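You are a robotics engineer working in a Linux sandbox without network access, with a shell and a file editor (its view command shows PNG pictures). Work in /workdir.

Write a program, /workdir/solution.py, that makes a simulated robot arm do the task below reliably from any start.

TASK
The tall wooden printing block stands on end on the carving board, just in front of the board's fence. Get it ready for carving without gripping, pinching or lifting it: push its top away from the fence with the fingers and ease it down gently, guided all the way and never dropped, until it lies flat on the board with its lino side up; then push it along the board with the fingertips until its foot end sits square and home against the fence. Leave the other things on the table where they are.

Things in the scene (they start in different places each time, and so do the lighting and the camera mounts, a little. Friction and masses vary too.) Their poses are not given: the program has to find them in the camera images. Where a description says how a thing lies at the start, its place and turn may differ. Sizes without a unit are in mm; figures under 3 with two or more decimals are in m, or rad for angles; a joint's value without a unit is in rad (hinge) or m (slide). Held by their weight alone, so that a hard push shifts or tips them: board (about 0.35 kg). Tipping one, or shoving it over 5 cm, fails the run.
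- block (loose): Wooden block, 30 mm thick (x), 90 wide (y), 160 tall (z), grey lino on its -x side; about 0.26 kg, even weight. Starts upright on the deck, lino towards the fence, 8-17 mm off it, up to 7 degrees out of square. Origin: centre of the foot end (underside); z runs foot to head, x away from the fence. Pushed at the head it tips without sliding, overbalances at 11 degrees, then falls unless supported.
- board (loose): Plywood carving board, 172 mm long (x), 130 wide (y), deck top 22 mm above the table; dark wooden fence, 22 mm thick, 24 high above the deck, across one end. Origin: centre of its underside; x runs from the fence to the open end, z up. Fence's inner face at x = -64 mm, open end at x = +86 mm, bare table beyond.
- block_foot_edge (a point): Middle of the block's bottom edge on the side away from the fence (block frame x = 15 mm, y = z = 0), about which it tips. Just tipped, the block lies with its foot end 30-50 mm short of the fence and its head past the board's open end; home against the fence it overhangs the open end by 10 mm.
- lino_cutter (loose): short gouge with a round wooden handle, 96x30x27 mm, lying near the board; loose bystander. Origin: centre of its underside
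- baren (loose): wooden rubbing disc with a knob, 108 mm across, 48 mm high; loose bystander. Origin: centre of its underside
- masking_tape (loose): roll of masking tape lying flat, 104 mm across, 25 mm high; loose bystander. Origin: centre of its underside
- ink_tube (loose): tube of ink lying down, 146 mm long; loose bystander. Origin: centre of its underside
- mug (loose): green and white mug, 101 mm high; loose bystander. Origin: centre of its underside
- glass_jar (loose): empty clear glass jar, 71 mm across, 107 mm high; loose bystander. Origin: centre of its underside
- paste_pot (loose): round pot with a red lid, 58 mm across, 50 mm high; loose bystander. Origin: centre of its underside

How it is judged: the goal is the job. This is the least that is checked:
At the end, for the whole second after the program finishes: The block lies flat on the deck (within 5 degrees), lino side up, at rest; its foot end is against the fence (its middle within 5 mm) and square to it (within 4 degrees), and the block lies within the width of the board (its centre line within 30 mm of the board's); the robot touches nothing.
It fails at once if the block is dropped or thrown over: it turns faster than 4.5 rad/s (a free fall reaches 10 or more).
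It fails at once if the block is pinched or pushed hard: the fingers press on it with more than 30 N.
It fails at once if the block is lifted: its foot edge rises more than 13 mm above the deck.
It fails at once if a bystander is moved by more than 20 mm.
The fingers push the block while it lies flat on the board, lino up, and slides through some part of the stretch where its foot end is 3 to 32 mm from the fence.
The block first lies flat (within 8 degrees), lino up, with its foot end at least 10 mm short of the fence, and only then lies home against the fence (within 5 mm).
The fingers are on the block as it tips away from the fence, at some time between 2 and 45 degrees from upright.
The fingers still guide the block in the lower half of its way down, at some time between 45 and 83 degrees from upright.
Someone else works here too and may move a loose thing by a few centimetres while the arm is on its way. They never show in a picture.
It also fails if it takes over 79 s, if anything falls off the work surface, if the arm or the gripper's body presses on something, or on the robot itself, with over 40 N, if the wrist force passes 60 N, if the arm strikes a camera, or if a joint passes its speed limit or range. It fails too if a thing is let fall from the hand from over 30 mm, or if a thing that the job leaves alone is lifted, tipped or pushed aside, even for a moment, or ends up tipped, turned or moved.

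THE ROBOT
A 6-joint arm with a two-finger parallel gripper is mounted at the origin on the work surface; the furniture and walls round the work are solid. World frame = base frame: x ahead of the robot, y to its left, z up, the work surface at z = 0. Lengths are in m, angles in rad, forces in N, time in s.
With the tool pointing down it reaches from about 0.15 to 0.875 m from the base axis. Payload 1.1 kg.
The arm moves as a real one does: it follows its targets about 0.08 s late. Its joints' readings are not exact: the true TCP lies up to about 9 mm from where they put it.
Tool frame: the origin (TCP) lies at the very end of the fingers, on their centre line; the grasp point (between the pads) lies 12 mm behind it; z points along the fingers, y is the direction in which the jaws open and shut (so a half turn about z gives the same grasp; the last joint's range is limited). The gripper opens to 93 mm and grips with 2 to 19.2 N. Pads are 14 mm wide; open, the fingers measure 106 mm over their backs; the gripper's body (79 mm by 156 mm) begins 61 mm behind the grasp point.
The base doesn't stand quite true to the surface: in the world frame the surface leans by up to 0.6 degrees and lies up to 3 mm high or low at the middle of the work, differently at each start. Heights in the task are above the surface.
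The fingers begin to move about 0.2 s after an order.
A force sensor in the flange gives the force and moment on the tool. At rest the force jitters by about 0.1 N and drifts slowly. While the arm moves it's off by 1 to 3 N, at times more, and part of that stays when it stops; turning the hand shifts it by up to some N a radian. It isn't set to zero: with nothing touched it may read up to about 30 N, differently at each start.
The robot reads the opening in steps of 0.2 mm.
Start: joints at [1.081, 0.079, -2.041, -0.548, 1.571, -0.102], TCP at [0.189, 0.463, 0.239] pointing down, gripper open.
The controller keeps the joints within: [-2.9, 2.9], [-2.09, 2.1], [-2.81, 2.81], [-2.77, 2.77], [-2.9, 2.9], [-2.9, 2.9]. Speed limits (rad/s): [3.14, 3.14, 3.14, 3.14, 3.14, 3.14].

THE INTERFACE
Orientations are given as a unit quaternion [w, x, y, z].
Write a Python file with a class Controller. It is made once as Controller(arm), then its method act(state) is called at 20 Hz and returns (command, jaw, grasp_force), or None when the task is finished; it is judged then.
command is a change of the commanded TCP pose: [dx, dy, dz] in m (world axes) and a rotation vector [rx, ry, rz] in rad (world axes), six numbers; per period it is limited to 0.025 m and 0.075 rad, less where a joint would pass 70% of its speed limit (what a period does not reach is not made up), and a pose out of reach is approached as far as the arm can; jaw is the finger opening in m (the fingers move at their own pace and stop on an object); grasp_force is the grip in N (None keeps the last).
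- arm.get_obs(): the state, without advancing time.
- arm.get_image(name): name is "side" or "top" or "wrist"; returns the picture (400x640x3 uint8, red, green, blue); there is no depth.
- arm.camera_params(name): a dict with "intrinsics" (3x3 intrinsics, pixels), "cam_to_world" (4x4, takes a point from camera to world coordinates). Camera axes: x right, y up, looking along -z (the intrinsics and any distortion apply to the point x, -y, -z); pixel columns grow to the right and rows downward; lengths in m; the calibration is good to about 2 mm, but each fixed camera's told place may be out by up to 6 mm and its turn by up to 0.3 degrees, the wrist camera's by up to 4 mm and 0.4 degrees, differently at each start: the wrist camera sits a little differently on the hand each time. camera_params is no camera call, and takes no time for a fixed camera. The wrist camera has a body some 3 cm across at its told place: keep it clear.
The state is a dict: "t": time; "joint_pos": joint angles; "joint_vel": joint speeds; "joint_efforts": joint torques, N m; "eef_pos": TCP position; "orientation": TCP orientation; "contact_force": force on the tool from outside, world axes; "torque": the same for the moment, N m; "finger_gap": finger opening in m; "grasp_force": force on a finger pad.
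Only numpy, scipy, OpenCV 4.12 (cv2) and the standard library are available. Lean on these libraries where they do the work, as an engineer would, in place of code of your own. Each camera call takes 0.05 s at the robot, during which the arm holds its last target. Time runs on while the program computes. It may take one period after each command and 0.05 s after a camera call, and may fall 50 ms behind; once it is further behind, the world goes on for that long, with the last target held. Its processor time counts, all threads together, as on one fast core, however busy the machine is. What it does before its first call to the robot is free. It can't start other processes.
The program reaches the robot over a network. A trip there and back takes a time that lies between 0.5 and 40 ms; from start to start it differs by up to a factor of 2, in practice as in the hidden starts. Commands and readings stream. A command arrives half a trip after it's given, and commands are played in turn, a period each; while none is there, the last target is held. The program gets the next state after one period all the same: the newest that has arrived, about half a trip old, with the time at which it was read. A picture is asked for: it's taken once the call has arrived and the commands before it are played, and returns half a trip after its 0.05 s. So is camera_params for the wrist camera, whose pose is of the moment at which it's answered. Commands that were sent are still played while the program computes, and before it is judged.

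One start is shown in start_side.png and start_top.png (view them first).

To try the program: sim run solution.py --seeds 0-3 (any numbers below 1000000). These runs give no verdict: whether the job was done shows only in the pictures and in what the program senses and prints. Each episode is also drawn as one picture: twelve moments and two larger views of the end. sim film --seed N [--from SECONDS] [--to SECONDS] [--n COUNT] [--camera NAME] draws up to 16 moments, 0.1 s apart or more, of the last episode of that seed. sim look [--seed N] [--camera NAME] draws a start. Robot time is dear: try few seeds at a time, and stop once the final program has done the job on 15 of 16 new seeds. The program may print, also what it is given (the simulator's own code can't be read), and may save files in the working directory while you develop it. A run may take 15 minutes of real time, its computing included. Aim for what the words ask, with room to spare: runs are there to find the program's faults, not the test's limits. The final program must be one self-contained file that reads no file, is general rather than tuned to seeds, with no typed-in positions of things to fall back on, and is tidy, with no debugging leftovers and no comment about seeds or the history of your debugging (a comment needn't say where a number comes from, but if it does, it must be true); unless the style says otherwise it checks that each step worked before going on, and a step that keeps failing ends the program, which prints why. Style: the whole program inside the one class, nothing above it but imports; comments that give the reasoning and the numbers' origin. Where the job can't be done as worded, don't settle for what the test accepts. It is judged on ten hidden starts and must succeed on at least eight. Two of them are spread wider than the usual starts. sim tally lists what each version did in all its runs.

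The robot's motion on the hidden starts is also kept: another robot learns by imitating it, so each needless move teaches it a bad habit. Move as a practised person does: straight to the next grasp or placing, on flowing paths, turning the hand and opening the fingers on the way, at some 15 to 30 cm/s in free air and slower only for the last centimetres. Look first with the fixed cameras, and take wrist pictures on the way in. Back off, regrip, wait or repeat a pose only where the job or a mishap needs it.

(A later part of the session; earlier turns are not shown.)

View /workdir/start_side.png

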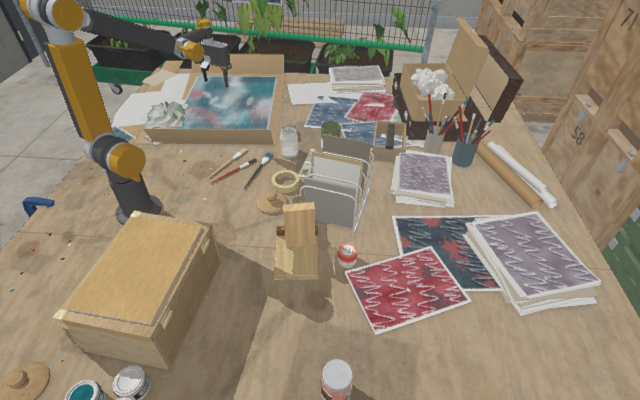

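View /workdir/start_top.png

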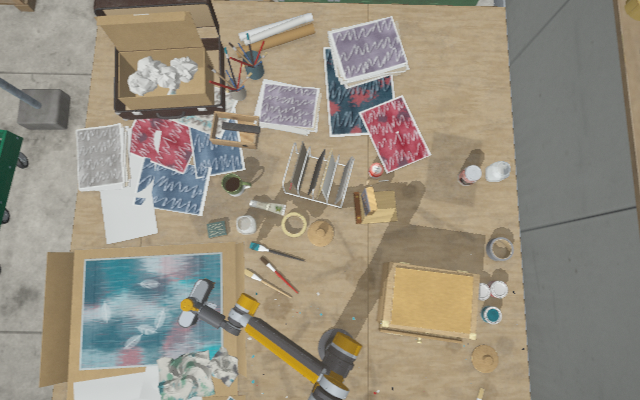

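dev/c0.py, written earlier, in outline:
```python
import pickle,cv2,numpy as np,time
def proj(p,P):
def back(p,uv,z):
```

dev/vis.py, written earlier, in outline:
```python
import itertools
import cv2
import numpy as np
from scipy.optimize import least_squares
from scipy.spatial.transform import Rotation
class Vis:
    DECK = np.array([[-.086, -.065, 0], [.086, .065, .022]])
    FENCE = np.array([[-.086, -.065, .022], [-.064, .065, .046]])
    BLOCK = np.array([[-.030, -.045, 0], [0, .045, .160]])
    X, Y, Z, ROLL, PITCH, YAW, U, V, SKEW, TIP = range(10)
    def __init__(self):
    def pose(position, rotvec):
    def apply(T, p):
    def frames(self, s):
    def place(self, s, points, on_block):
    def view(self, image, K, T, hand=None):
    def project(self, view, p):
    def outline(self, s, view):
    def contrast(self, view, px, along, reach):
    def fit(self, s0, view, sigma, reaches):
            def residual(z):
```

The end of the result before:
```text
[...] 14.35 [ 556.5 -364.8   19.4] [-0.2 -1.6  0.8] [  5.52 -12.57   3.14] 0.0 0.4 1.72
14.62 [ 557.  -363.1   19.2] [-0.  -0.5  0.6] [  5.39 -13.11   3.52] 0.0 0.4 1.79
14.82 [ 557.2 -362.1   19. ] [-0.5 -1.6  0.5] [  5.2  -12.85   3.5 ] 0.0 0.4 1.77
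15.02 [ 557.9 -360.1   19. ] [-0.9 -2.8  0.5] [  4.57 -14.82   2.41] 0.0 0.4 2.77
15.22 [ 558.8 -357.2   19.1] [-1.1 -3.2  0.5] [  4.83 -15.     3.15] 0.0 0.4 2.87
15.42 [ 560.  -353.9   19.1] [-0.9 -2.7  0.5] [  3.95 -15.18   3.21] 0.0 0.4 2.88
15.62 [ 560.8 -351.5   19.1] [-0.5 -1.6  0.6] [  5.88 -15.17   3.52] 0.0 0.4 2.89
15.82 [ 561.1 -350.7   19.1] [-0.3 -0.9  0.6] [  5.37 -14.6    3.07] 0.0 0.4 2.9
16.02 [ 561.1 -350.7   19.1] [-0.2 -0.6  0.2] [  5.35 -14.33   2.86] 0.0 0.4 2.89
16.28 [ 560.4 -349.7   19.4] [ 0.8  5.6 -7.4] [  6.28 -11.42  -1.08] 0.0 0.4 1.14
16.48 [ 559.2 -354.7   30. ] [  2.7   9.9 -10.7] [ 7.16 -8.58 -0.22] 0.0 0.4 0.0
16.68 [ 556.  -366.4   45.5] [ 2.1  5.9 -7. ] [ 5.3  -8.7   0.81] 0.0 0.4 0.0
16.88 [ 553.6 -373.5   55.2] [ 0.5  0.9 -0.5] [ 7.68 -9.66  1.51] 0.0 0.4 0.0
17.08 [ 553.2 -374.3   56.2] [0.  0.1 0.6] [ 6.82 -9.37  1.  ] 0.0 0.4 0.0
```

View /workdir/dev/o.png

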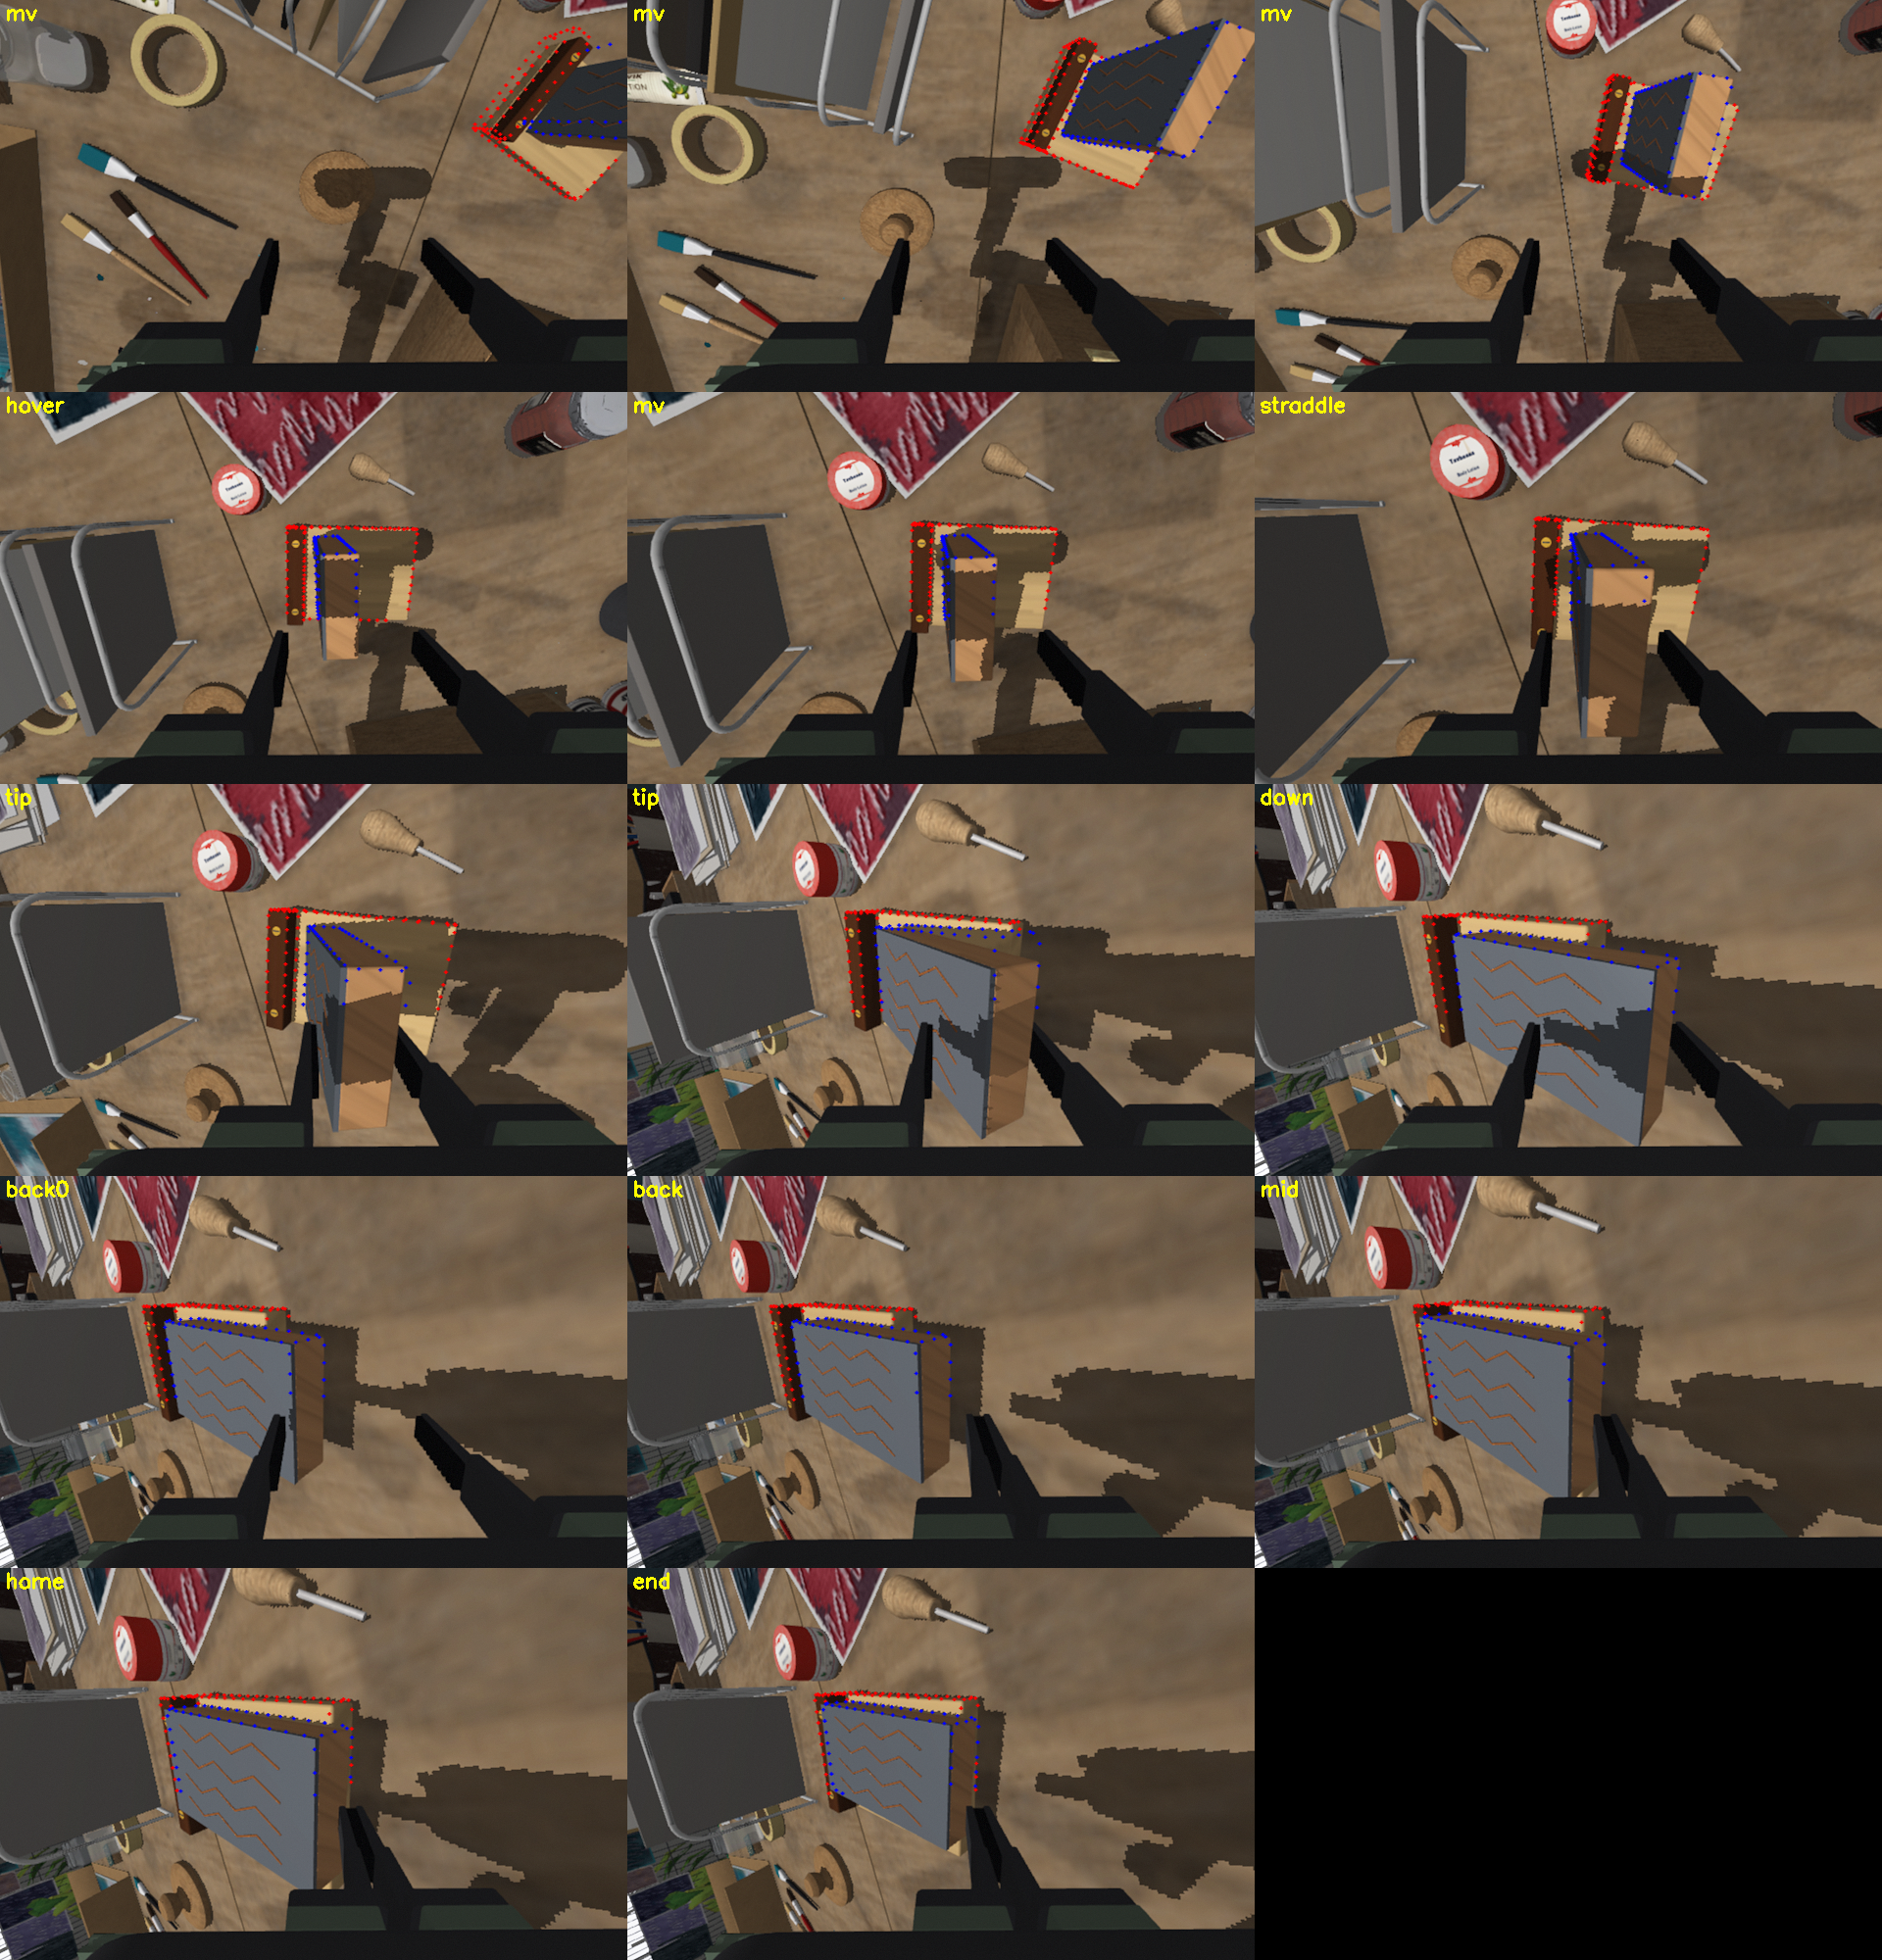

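```bash
cd /workdir/dev; cat > kin.py <<'E'
import pickle,numpy as np
from scipy.optimize import least_squares
from scipy.spatial.transform import Rotation as R
def fk(q,p,full=False):
    h,a2,o2,a3,o3,a4,lat,L,r0,o4=p
    M=R.from_rotvec([0,0,q[0]]); P=[M.apply([r0,lat,h])]
    M=M*R.from_rotvec([0,q[1],0]); P.append(P[-1]+M.apply([o2,0,a2]))
    M=M*R.from_rotvec([0,-q[2],0]); P.append(P[-1]+M.apply([o3,0,a3]))
    M=M*R.from_rotvec([0,q[3],0]); P.append(P[-1]+M.apply([o4,0,a4]))
    return M,P
if __name__=='__main__':
  log,_=pickle.load(open('data/proto0.pkl','rb')); S=[l[0] for l in log[::3]]
  for st in S[::8]:
    M,P=fk(st['joint_pos'],np.zeros(10)); print(st['joint_pos'].round(2),(M.inv()*R.from_quat(st['orientation'],scalar_first=True)).as_matrix()[:,2].round(3))
  def res(p):
    return np.concatenate([fk(s['joint_pos'],p)[1][-1]+p[7]*R.from_quat(s['orientation'],scalar_first=True).apply([0,0,1])-s['eef_pos'] for s in S]+[1e-3*p[[2,4,8,9]]])
  r=least_squares(res,[.2,.4,0,.4,0,.2,0,.2,0,0]); print(r.x.round(4),np.abs(r.fun).max())
E
python3 kin.py; python3 - <<'E'
import pickle,cv2,numpy as np
_,p=pickle.load(open('/workdir/dev/data/proto0.pkl','rb'))
f=lambda i,x:cv2.resize((255*(p[i]['im'][110:370,x:x+260,::-1]/255)**.7).astype('u1'),None,fx=3.5,fy=3.5,interpolation=cv2.INTER_CUBIC)
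cv2.imwrite('/workdir/dev/o.png',np.vstack([np.hstack([f(5,230),f(8,160)]),np.hstack([f(9,130),f(12,150)])]))
E
```

View /workdir/dev/o.png

```text
[ 1.08  0.08 -2.04 -0.55  1.57 -0.1 ] [1. 0. 0.]
[ 0.54 -0.17 -2.28 -0.53  1.57 -0.19] [ 1.  0. -0.]
[-0.35  0.26 -1.81 -0.51  1.57 -0.23] [1. 0. 0.]
[-0.45  0.45 -1.57 -0.45  1.57 -0.14] [1. 0. 0.]
[-0.45  0.55 -1.67 -0.63  1.57 -0.18] [ 1.    -0.004  0.   ]
[-0.5   0.55 -1.64 -0.57  1.67 -0.25] [ 0.996  0.094 -0.   ]
[-0.72  0.68 -1.48 -0.31  2.03 -0.52] [0.896 0.445 0.   ]
[-0.83  0.86 -1.42 -0.29  2.18 -0.63] [0.819 0.574 0.   ]
[-0.86  0.9  -1.38 -0.27  2.17 -0.66] [0.824 0.567 0.   ]
[-0.91  0.94 -1.3  -0.2   2.15 -0.71] [ 0.835  0.55  -0.   ]
[-0.88  0.92 -1.36 -0.26  2.16 -0.68] [0.829 0.559 0.   ]
[-0.84  0.9  -1.43 -0.33  2.18 -0.64] [0.819 0.574 0.   ]
[-0.82  0.88 -1.47 -0.37  2.19 -0.61] [0.815 0.58  0.   ]
[-0.84  0.85 -1.44 -0.29  2.18 -0.63] [0.818 0.575 0.   ]
[ 0.2402  0.3953 -0.      0.373  -0.      0.148   0.0511  0.2013 -0.
  0.    ] 9.241865606135491e-11
```

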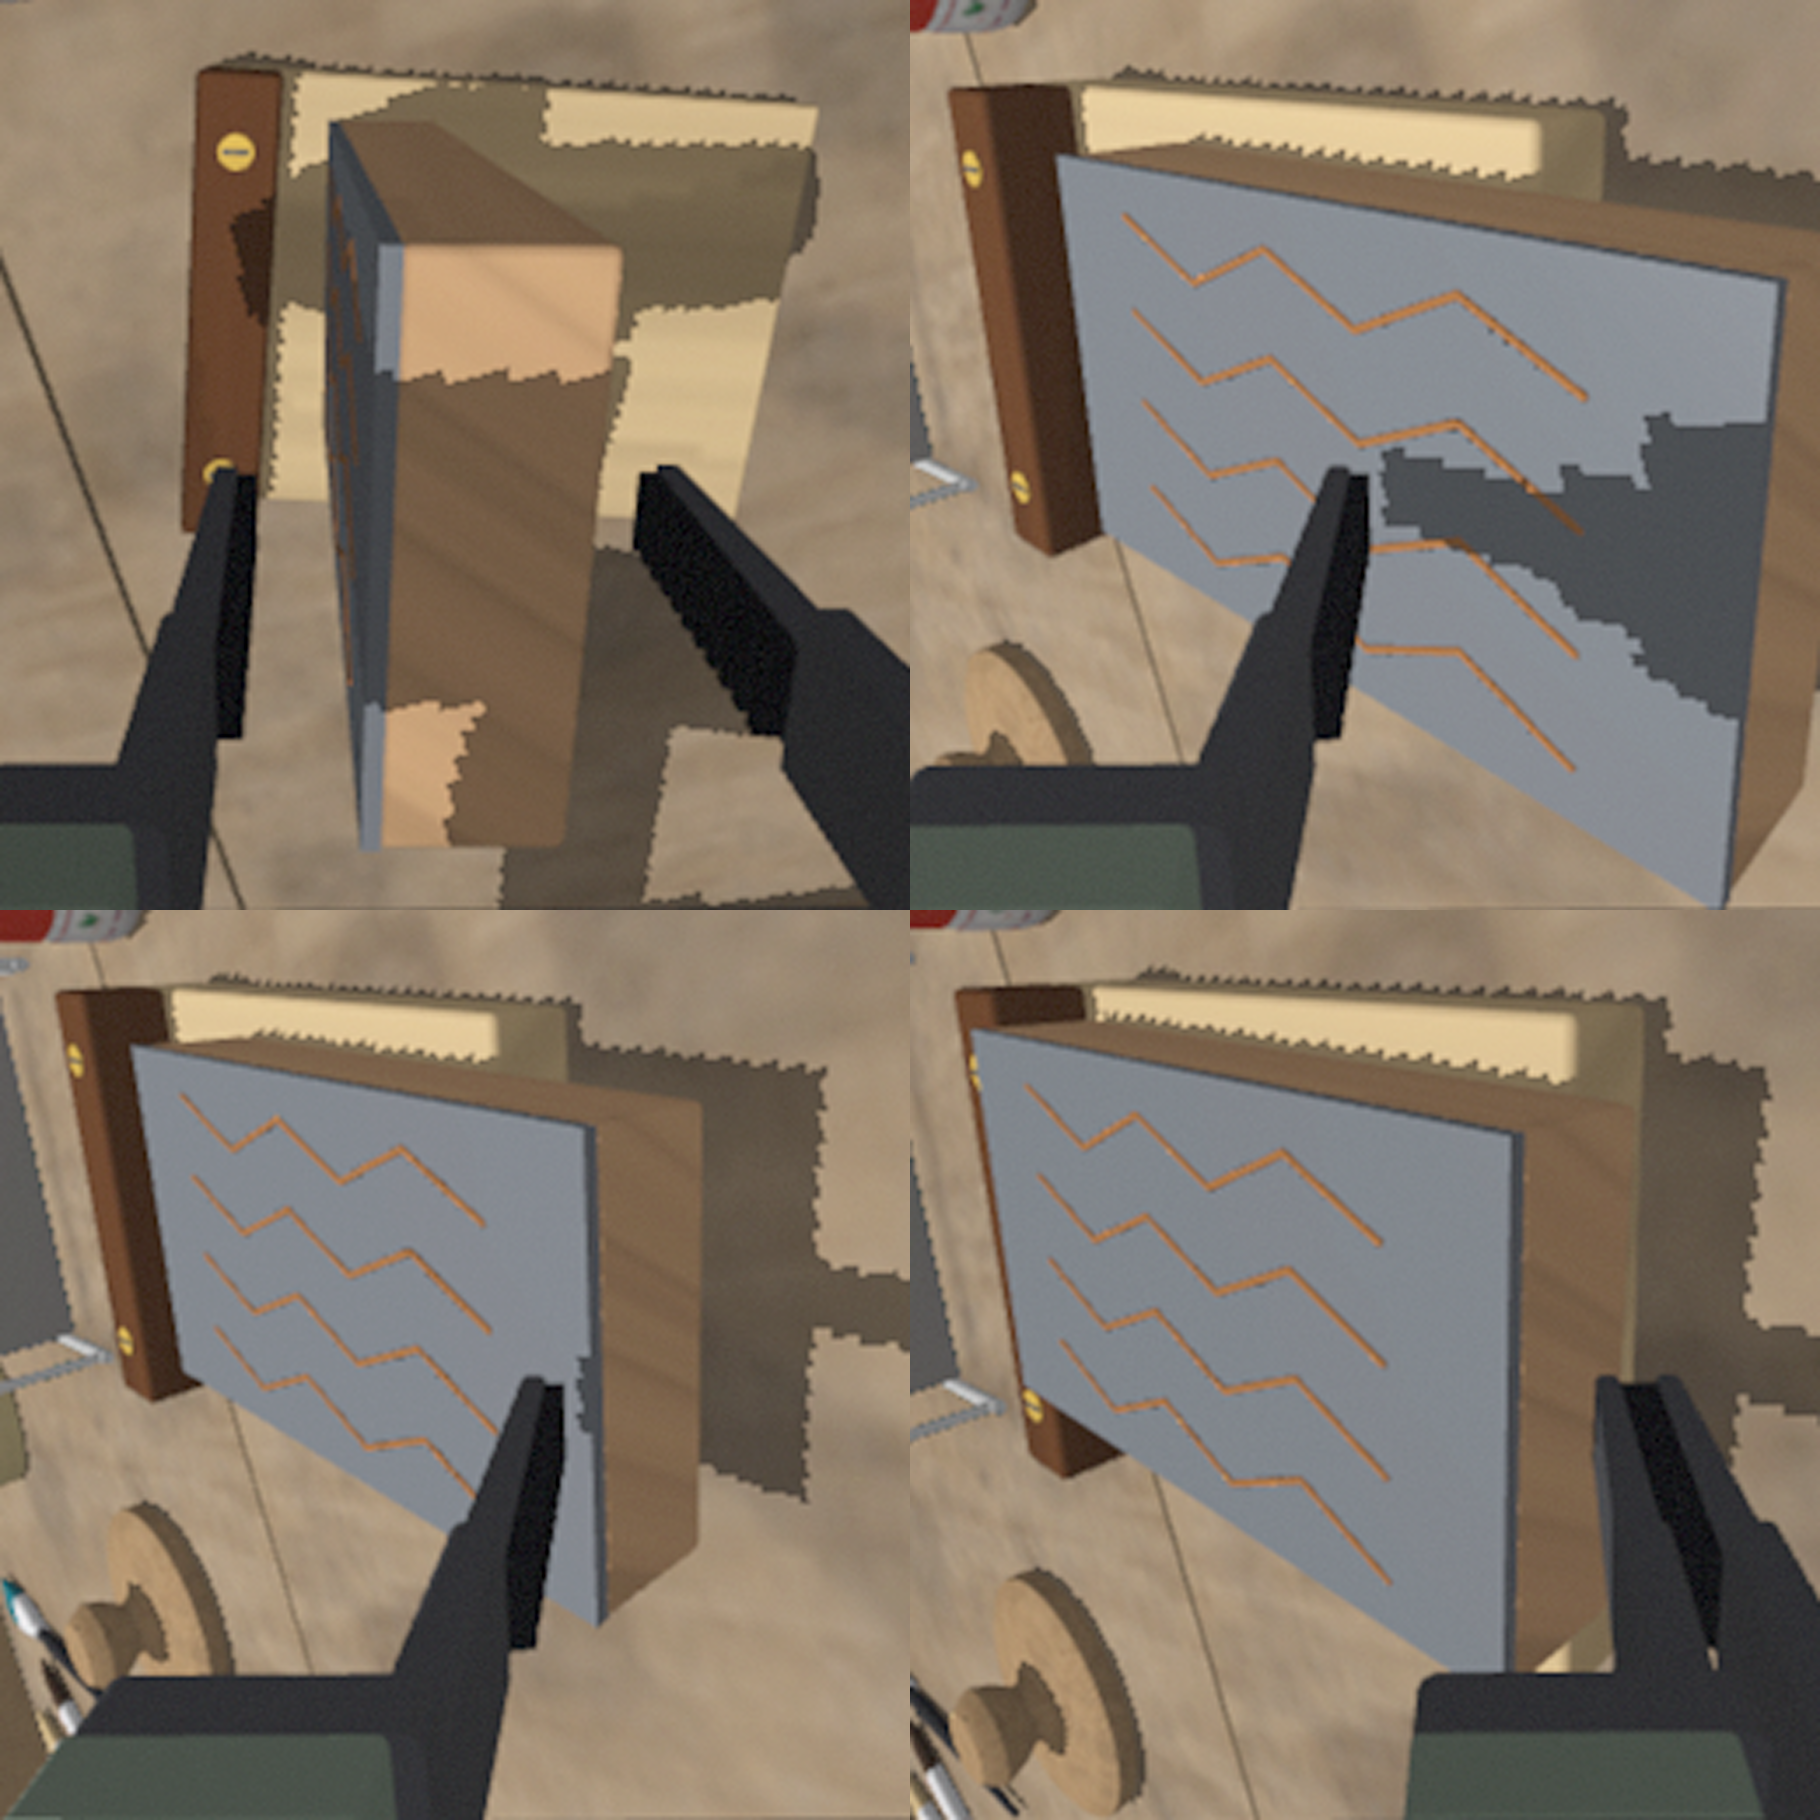

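```bash
cd /workdir; mkdir -p dev/looks; time (for s in $(seq 100 219); do f=$(sim look --seed $s --camera top | awk '{print $2}'); mv $f dev/looks/top$s.png; done) 2>&1 | tail -3; cd dev; cat > t3.py <<'E'
from c0 import *; from vis import *
V=Vis(); d=pickle.load(open('data/start12.pkl','rb')); p=d['top_p']
sift=cv2.SIFT_create(); k0,d0=sift.detectAndCompute(d['top'],None); out=[]
for sd in range(100,220):
    im=cv2.imread(f'looks/top{sd}.png')[...,::-1].copy(); k,dd=sift.detectAndCompute(im,None)
    m=[a for a,b in cv2.BFMatcher().knnMatch(dd,d0,k=2) if a.distance<.7*b.distance]
    H,_=cv2.findHomography(np.float32([k[a.queryIdx].pt for a in m]),np.float32([k0[a.trainIdx].pt for a in m]),cv2.RANSAC,1.5)
    im=cv2.warpPerspective(im,H,(640,400)); v=V.view(im,p['intrinsics'],p['cam_to_world'])
    r=fence(im,p)[0]; x,y,yaw,sc=r[0]; yaw-=np.pi
    s=np.array([x+.075*np.cos(yaw),y+.075*np.sin(yaw),0,0,0,yaw,-.021,0,0,0])
    s,q=V.fit(s,v,np.array([.01,.01,0,0,0,.1,.005,.01,.1,0]),(3,2,1.5)); out.append([sd,*s,*q,sc,r[1][3]])
out=np.array(out); np.save('dist.npy',out); np.set_printoptions(precision=3,suppress=True,linewidth=200)
print(np.percentile(out,[0,5,50,95,100],axis=0)); print(out[out[:,11:13].min(1)<.75]); print(out[out[:,13]<.55])
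E
OMP_NUM_THREADS=1 python3 t3.py
python3 - <<'E'
import pickle,cv2,numpy as np
from c0 import *
d=pickle.load(open('data/start12.pkl','rb'))
for name,bot,top in [('near',(667,782),(640,680)),('far',(507,1105),(457,1015))]:
    b=back(d['side_p'],(np.array(bot)-1)/3,0); zs=np.arange(0,.25,.002)
    e=[np.linalg.norm(proj(d['side_p'],b+[0,0,z])-(np.array(top)-1)/3) for z in zs]; print(name,b,zs[np.argmin(e)],min(e))
E
```

```text
[[100.      0.304  -0.331   0.      0.      0.     -1.939  -0.028  -0.013  -0.188   0.      0.252   0.      0.518   0.287]
 [105.95    0.305  -0.291   0.      0.      0.     -1.889  -0.027  -0.01   -0.113   0.      0.311   0.235   0.543   0.448]
 [159.5     0.543  -0.196   0.      0.      0.     -1.5    -0.022  -0.001  -0.01    0.      0.924   0.931   0.752   0.581]
 [213.05    0.631   0.166   0.      0.      0.     -0.741  -0.017   0.007   0.093   0.      0.985   0.986   0.831   0.638]
 [219.      0.674   0.168   0.      0.      0.     -0.735  -0.015   0.009   0.114   0.      1.      1.      0.878   0.675]]
[[100.      0.305   0.165   0.      0.      0.     -0.736  -0.027  -0.01   -0.018   0.      0.343   0.25    0.552   0.544]
 [103.      0.618  -0.265   0.      0.      0.     -1.301  -0.022  -0.01   -0.188   0.      0.84    0.736   0.721   0.564]
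 [110.      0.67   -0.247   0.      0.      0.     -1.243  -0.023  -0.008  -0.113   0.      0.823   0.722   0.812   0.617]
 [125.      0.305   0.163   0.      0.      0.     -0.771  -0.028   0.005   0.014   0.      0.302   0.222   0.568   0.507]
 [126.      0.458  -0.119   0.      0.      0.     -1.23   -0.023  -0.007  -0.121   0.      1.      0.708   0.804   0.618]
 [131.      0.532  -0.132   0.      0.      0.     -1.824  -0.025  -0.004   0.005   0.      0.969   0.722   0.685   0.62 ]
 [134.      0.306   0.166   0.      0.      0.     -0.756  -0.027  -0.004  -0.003   0.      0.349   0.292   0.65    0.491]
 [136.      0.307   0.166   0.      0.      0.     -0.754  -0.027  -0.004   0.004   0.      0.317   0.208   0.577   0.425]
 [138.      0.305   0.165   0.      0.      0.     -0.741  -0.027  -0.007  -0.013   0.      0.252   0.25    0.541   0.533]
 [146.      0.305   0.167   0.      0.      0.     -0.735  -0.027   0.007  -0.012   0.      0.324   0.25    0.591   0.517]
 [151.      0.308   0.166   0.      0.      0.     -0.751  -0.027   0.003   0.011   0.      0.367   0.264   0.534   0.462]
 [153.      0.306   0.163   0.      0.      0.     -0.744  -0.02    0.004   0.036   0.      0.339   0.      0.552   0.412]
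 [154.      0.509  -0.173   0.      0.      0.     -1.796  -0.022  -0.01   -0.051   0.      0.954   0.542   0.71    0.638]
 [158.      0.305   0.164   0.      0.      0.     -0.764  -0.027  -0.003   0.018   0.      0.311   0.278   0.534   0.391]
 [160.      0.305   0.164   0.      0.      0.     -0.744  -0.027  -0.008  -0.003   0.      0.406   0.264   0.544   0.538]
 [165.      0.309   0.168   0.      0.      0.     -0.752  -0.028  -0.005   0.014   0.      0.281   0.514   0.527   0.379]
 [171.      0.307   0.165   0.      0.      0.     -0.765  -0.02    0.004   0.015   0.      0.367   0.      0.518   0.459]
 [173.      0.305   0.165   0.      0.      0.     -0.739  -0.027   0.003   0.004   0.      0.321   0.222   0.561   0.362]
 [183.      0.308   0.164   0.      0.      0.     -0.766  -0.02    0.004   0.037   0.      0.394   0.014   0.634   0.575]
 [185.      0.306   0.165   0.      0.      0.     -0.752  -0.027  -0.008  -0.006   0.      0.398   0.25    0.569   0.553]
 [193.      0.305   0.165   0.      0.      0.     -0.739  -0.027  -0.007  -0.02    0.      0.298   0.25    0.575   0.464]
 [199.      0.307   0.165   0.      0.      0.     -0.768  -0.027  -0.005   0.009   0.      0.297   0.236   0.589   0.566]
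 [206.      0.306   0.166   0.      0.      0.     -0.74   -0.027   0.007   0.006   0.      0.318   0.25    0.583   0.449]
 [212.      0.304   0.166   0.      0.      0.     -0.736  -0.027  -0.006  -0.01    0.      0.298   0.278   0.527   0.287]]
[[138.      0.305   0.165   0.      0.      0.     -0.741  -0.027  -0.007  -0.013   0.      0.252   0.25    0.541   0.533]
 [151.      0.308   0.166   0.      0.      0.     -0.751  -0.027   0.003   0.011   0.      0.367   0.264   0.534   0.462]
 [158.      0.305   0.164   0.      0.      0.     -0.764  -0.027  -0.003   0.018   0.      0.311   0.278   0.534   0.391]
 [160.      0.305   0.164   0.      0.      0.     -0.744  -0.027  -0.008  -0.003   0.      0.406   0.264   0.544   0.538]
 [165.      0.309   0.168   0.      0.      0.     -0.752  -0.028  -0.005   0.014   0.      0.281   0.514   0.527   0.379]
 [171.      0.307   0.165   0.      0.      0.     -0.765  -0.02    0.004   0.015   0.      0.367   0.      0.518   0.459]
 [212.      0.304   0.166   0.      0.      0.     -0.736  -0.027  -0.006  -0.01    0.      0.298   0.278   0.527   0.287]]
near [ 0.32874344 -0.17491912  0.        ] 0.154 0.7817106108923436
far [ 0.2895946  -0.51618919  0.        ] 0.148 0.22984124630848451

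real	11m20.554s
user	0m8.265s
sys	0m3.338s
```

```bash
cd /workdir/dev; python3 - <<'E'
import cv2,numpy as np
ims=[cv2.resize(cv2.imread(f'looks/top{s}.png')[130:270,310:450],(380,380),interpolation=cv2.INTER_CUBIC) for s in (100,125,134,136,138,146,151,153,158,165,171,212)]
cv2.imwrite('o.png',np.vstack([np.hstack(ims[k:k+4]) for k in (0,4,8)]))
E
```

View /workdir/dev/o.png

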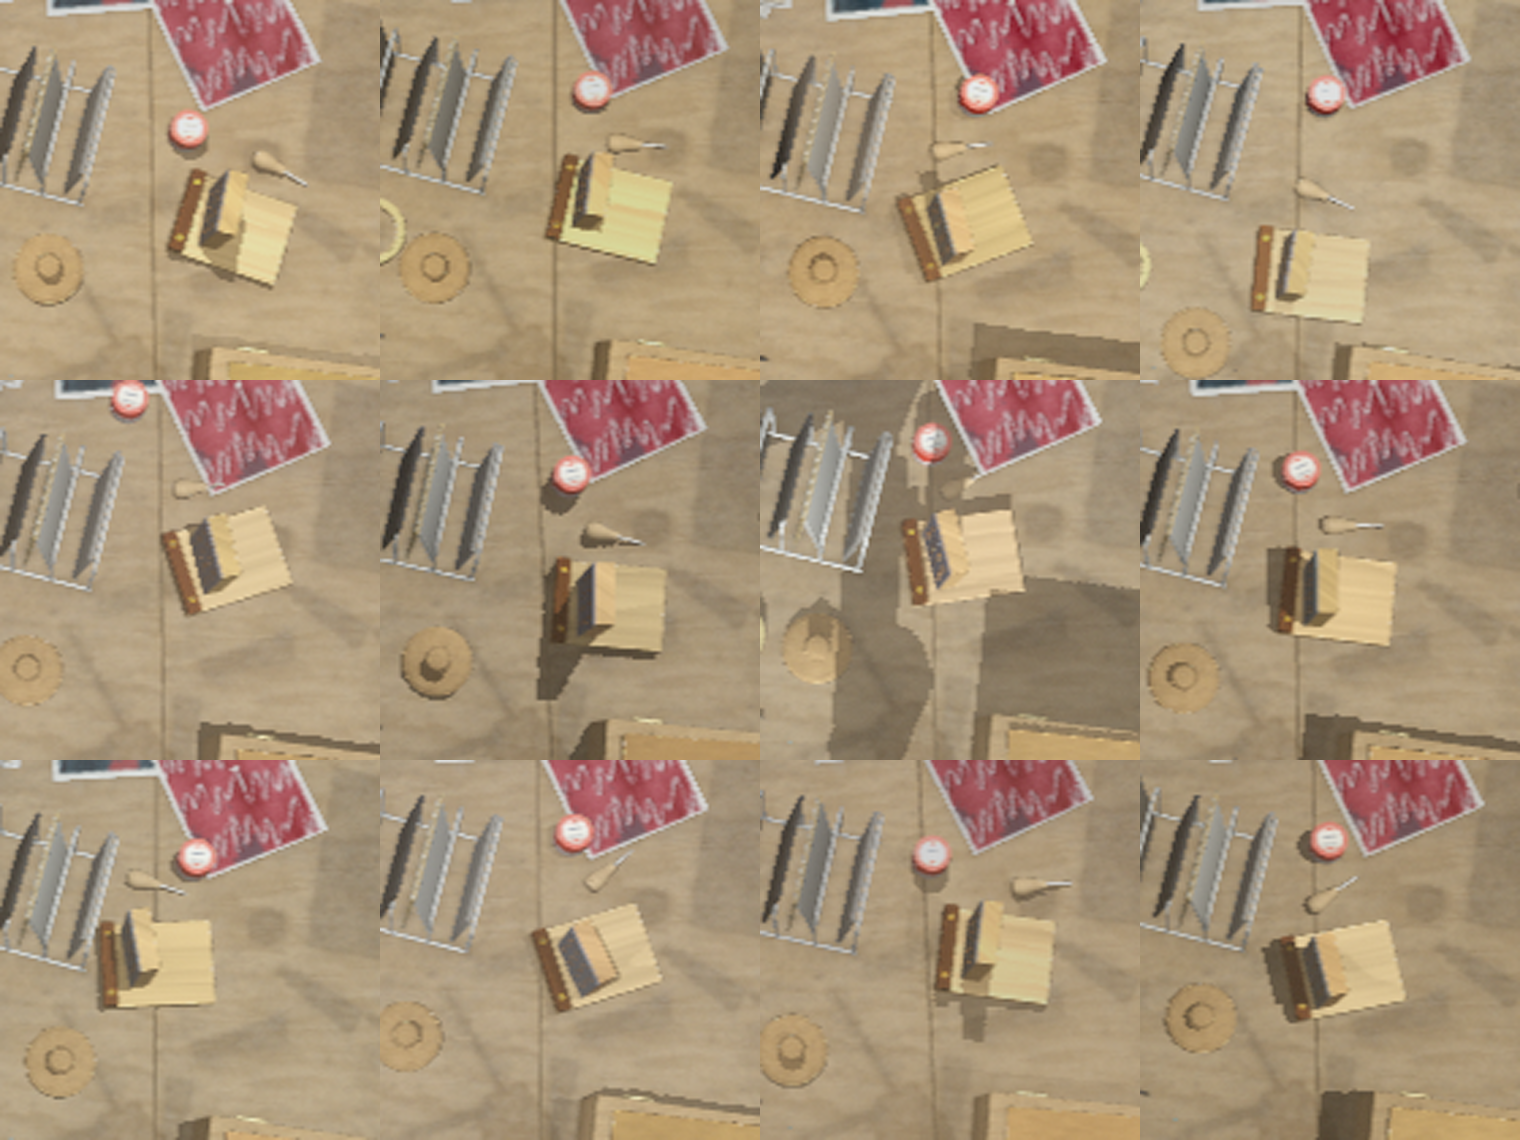

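```bash
cd /workdir/dev; cat > t4.py <<'E'
from c0 import *; from vis import *
import os
d=pickle.load(open('data/start12.pkl','rb')); p=d['top_p']
if not os.path.exists('warped.npy'):
  sift=cv2.SIFT_create(); k0,d0=sift.detectAndCompute(d['top'],None); W=[]
  for sd in range(100,220):
    im=cv2.imread(f'looks/top{sd}.png')[...,::-1].copy(); k,dd=sift.detectAndCompute(im,None)
    m=[a for a,b in cv2.BFMatcher().knnMatch(dd,d0,k=2) if a.distance<.7*b.distance]
    H,_=cv2.findHomography(np.float32([k[a.queryIdx].pt for a in m]),np.float32([k0[a.trainIdx].pt for a in m]),cv2.RANSAC,1.5)
    W.append(cv2.warpPerspective(im,H,(640,400),flags=cv2.INTER_CUBIC))
  np.save('warped.npy',W)
W=np.load('warped.npy'); V=Vis()
def fence2(img,p,mode):
    s=.004; xs=np.arange(0.1,.9,s); ys=np.arange(-.7,.7,s)
    G=np.stack([*np.meshgrid(xs,ys),np.full((len(ys),len(xs)),.046)],-1)
    f=cv2.remap(np.log(img.astype('f4')+12),proj(p,G).astype('f4'),None,cv2.INTER_LINEAR)
    f-=np.median(f,axis=(0,1))
    brown=np.clip(np.minimum(f[...,0]-f[...,1],-f[...,1]*mode)/.2,0,1)*(f[...,1]-f[...,2]>-.12)
    g=np.arange(-20,21)*s; X,Y=np.meshgrid(g,g)
    A=np.radians(np.arange(0,180,6)); out=[]
    for a in A:
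        u=abs(X*np.cos(a)+Y*np.sin(a)); v=abs(-X*np.sin(a)+Y*np.cos(a))
        i=(u<.011)&(v<.065); o=(u<.024)&(v<.078)&~i
        out.append(cv2.filter2D(brown.astype('f4'),-1,(i/i.sum()-o/o.sum()).astype('f4')))
    out=np.array(out); b=out.max(0); r=[]
    for k in range(2):
        j,i=np.unravel_index(b.argmax(),b.shape); r.append((xs[i],ys[j],A[out[:,j,i].argmax()],b[j,i])); cv2.circle(b,(int(i),int(j)),15,0,-1)
    return r
out=[]
for sd,im in zip(range(100,220),W):
    r=fence2(im,p,.5); v=V.view(im,p['intrinsics'],p['cam_to_world']); x,y,yaw,sc=r[0]; yaw-=np.pi
    s=np.array([x+.075*np.cos(yaw),y+.075*np.sin(yaw),0,0,0,yaw,-.021,0,0,0])
    s,q=V.fit(s,v,np.array([.01,.01,0,0,0,.1,.005,.01,.1,0]),(3,2,1.5)); out.append([sd,*s,*q,sc,r[1][3]])
out=np.array(out); np.save('dist.npy',out); np.set_printoptions(precision=3,suppress=True,linewidth=200)
print(np.percentile(out,[0,5,50,95,100],axis=0)); print(out[out[:,11:13].min(1)<.7]);print(out[out[:,13]-out[:,14]<.1])
E
OMP_NUM_THREADS=1 python3 t4.py
cat > clr.py <<'E'
import numpy as np
from scipy.spatial.transform import Rotation as R
D=np.load('dist.npy')
def boxd(P):
    a=np.array([.329,-.175]); e=np.array([.2896,-.516])-a; Ln=np.linalg.norm(e); e/=Ln; n=np.array([e[1],-e[0]])
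    u=(P[:,:2]-a)@e; v=(P[:,:2]-a)@n
    q=np.c_[np.maximum(-u,u-Ln),np.maximum(-v,v-.24),P[:,2]-.153]
    return np.linalg.norm(np.maximum(q,0),axis=1)+np.minimum(q.max(1),0)
def clear(x,y,yaw,ux,z,th,lean=0):
    M=R.from_rotvec([0,0,yaw])*R.from_rotvec([0,th,0])*R.from_matrix([[0,1,0],[1,0,0],[0,0,-1]])*R.from_rotvec([0,-lean,0])
    p=np.array([x+ux*np.cos(yaw),y+ux*np.sin(yaw),z]); tz=M.apply([0,0,1]); w=p-.2013*tz
    q1=np.arctan2(w[1],w[0])-np.arcsin(.0511/np.hypot(*w[:2])); r=np.array([np.cos(q1),np.sin(q1),0]); lat=np.array([-r[1],r[0],0])
    l=np.cross(lat,tz); l/=np.linalg.norm(l); l*=np.sign(l@r); j4=w-.148*l
    body=p+M.apply(np.array([[a,b,c] for a in(-.04,.04) for b in np.linspace(-.078,.078,7) for c in np.linspace(-.073,-.15,4)]))
    t=np.linspace(0,1,12)[:,None]
    return boxd(body).min(),boxd(w+t*(j4-w)).min()-.03,boxd(j4+(t*.14-.1)*lat).min()-.04,j4[2],w[2]
if __name__=='__main__':
 np.set_printoptions(precision=3,suppress=True,linewidth=200)
 for th,ux,z,lean in[(42,.115,.036,0),(42,.175,.034,0),(42,.15,.034,0),(35,.175,.034,0),(35,.115,.036,0),(25,.15,.034,0),(42,.175,.034,15)]:
    c=np.array([clear(r[1],r[2],r[6],ux,z,np.radians(th),np.radians(lean)) for r in D]); print(th,ux,lean,c.min(0),np.percentile(c,5,axis=0),D[c[:,:3].argmin(0),0],np.array(clear(.42,-.23,np.radians(-118),ux,z,np.radians(th),np.radians(lean))))
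 import cv2
 im=np.full((800,800,3),255,'u1')
 for r in D:
    f=lambda u:(int((r[1]+u*np.cos(r[6])-.35)*2000),int(-(r[2]+u*np.sin(r[6]))*2000)); cv2.line(im,f(0),f(.02),(0,0,255)); cv2.circle(im,f(0),3,0,-1)
 cv2.imwrite('o.png',im)
E
python3 clr.py
```

View /workdir/dev/o.png

```text
[[100.      0.304  -0.331   0.      0.      0.     -1.93   -0.027  -0.013  -0.194   0.      0.333   0.083   0.503   0.436]
 [105.95    0.455  -0.29    0.      0.      0.     -1.895  -0.025  -0.009  -0.116   0.      0.862   0.778   0.663   0.496]
 [159.5     0.552  -0.205   0.      0.      0.     -1.594  -0.021  -0.     -0.017   0.      0.946   0.958   0.772   0.533]
 [213.05    0.63   -0.13    0.      0.      0.     -1.25   -0.016   0.007   0.097   0.      0.993   1.      0.823   0.559]
 [219.      0.674   0.166   0.      0.      0.     -0.742  -0.015   0.011   0.117   0.      1.      1.      0.842   0.597]]
[[118.      0.567  -0.197   0.      0.      0.     -1.613  -0.02   -0.007  -0.064   0.      0.885   0.597   0.836   0.541]
 [154.      0.509  -0.173   0.      0.      0.     -1.795  -0.016  -0.002   0.029   0.      0.969   0.625   0.794   0.538]
 [212.      0.304   0.166   0.      0.      0.     -0.742  -0.026   0.006   0.036   0.      0.333   0.083   0.503   0.449]]
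[[153.      0.547  -0.182   0.      0.      0.     -1.689  -0.022  -0.005   0.1     0.      0.962   0.972   0.594   0.518]
 [173.      0.536  -0.216   0.      0.      0.     -1.574  -0.022   0.002  -0.044   0.      0.93    0.931   0.582   0.512]
 [193.      0.52   -0.215   0.      0.      0.     -1.837  -0.024  -0.      0.019   0.      0.969   0.958   0.563   0.523]
 [206.      0.561  -0.221   0.      0.      0.     -1.696  -0.018  -0.008   0.009   0.      0.915   0.917   0.626   0.528]
 [212.      0.304   0.166   0.      0.      0.     -0.742  -0.026   0.006   0.036   0.      0.333   0.083   0.503   0.449]]
42 0.115 0 [0.038 0.048 0.048 0.236 0.186] [0.089 0.073 0.055 0.242 0.186] [216. 216. 139.] [-0.04   0.003  0.058  0.251  0.186]
42 0.175 0 [0.038 0.047 0.053 0.242 0.184] [0.083 0.076 0.058 0.247 0.184] [216. 216. 139.] [-0.043  0.001  0.063  0.256  0.184]
42 0.15 0 [0.038 0.043 0.05  0.239 0.184] [0.084 0.074 0.055 0.244 0.184] [216. 216. 139.] [-0.043  0.001  0.06   0.253  0.184]
35 0.175 0 [0.038 0.051 0.055 0.244 0.199] [0.082 0.076 0.059 0.248 0.199] [216. 216. 139.] [-0.045  0.016  0.063  0.256  0.199]
35 0.115 0 [0.038 0.057 0.049 0.239 0.201] [0.09  0.073 0.056 0.244 0.201] [216. 216. 139.] [-0.037  0.02   0.059  0.252  0.201]
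25 0.15 0 [0.038 0.062 0.052 0.242 0.216] [0.087 0.074 0.057 0.246 0.216] [216. 216. 139.] [-0.039  0.034  0.059  0.252  0.216]
42 0.175 15 [0.059 0.085 0.078 0.265 0.178] [0.107 0.124 0.085 0.268 0.178] [216. 216. 188.] [-0.026  0.013  0.079  0.272  0.178]
```

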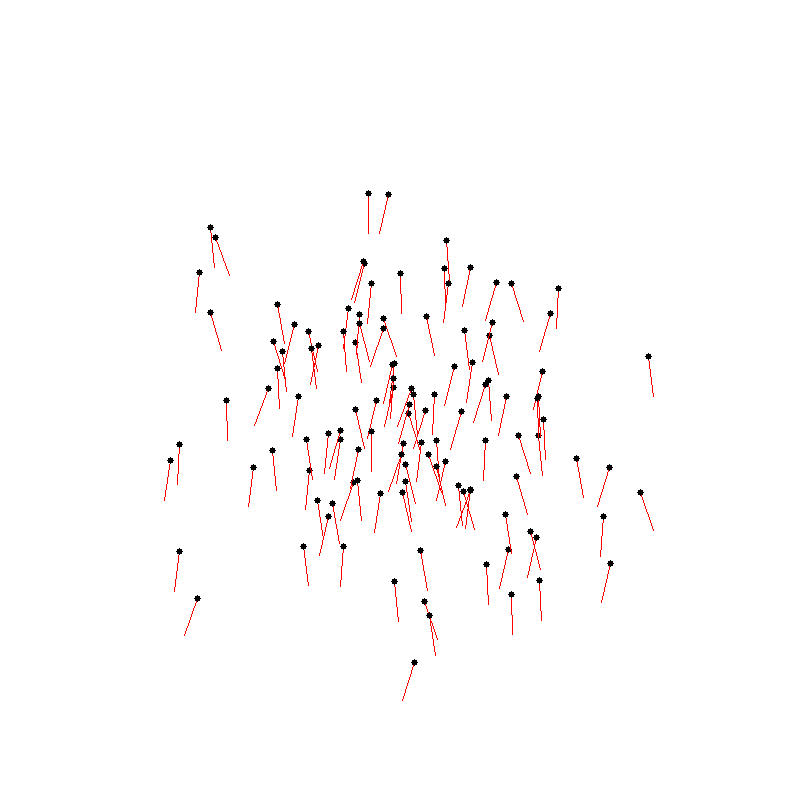

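```bash
cd /workdir/dev; python3 - <<'E'
import pickle,cv2,numpy as np
from c0 import *
ims=[]
for i in (0,5,8,12):
  d=pickle.load(open(f'data/start{i}.pkl','rb'))
  for n,k in(('top',7),('side',4)):
    im=cv2.resize(d[n][...,::-1],None,fx=k,fy=k,interpolation=cv2.INTER_CUBIC)
    for z in (0,.13):
      for a in np.arange(0,6.28,.3):
        u=(proj(d[n+'_p'],np.array([.703+.032*np.cos(a),-.532+.032*np.sin(a),z]))+.5)*k; cv2.circle(im,tuple(u.astype(int)),2,(0,255,0),-1)
    im=cv2.copyMakeBorder(im,0,400,0,0,0); u=(proj(d[n+'_p'],np.array([.703,-.55,.06]))*k).astype(int); ims.append(im[u[1]-220:u[1]+220,u[0]-220:u[0]+220])
cv2.imwrite('o.png',np.vstack([np.hstack(ims[:4]),np.hstack(ims[4:])]))
E
```

View /workdir/dev/o.png

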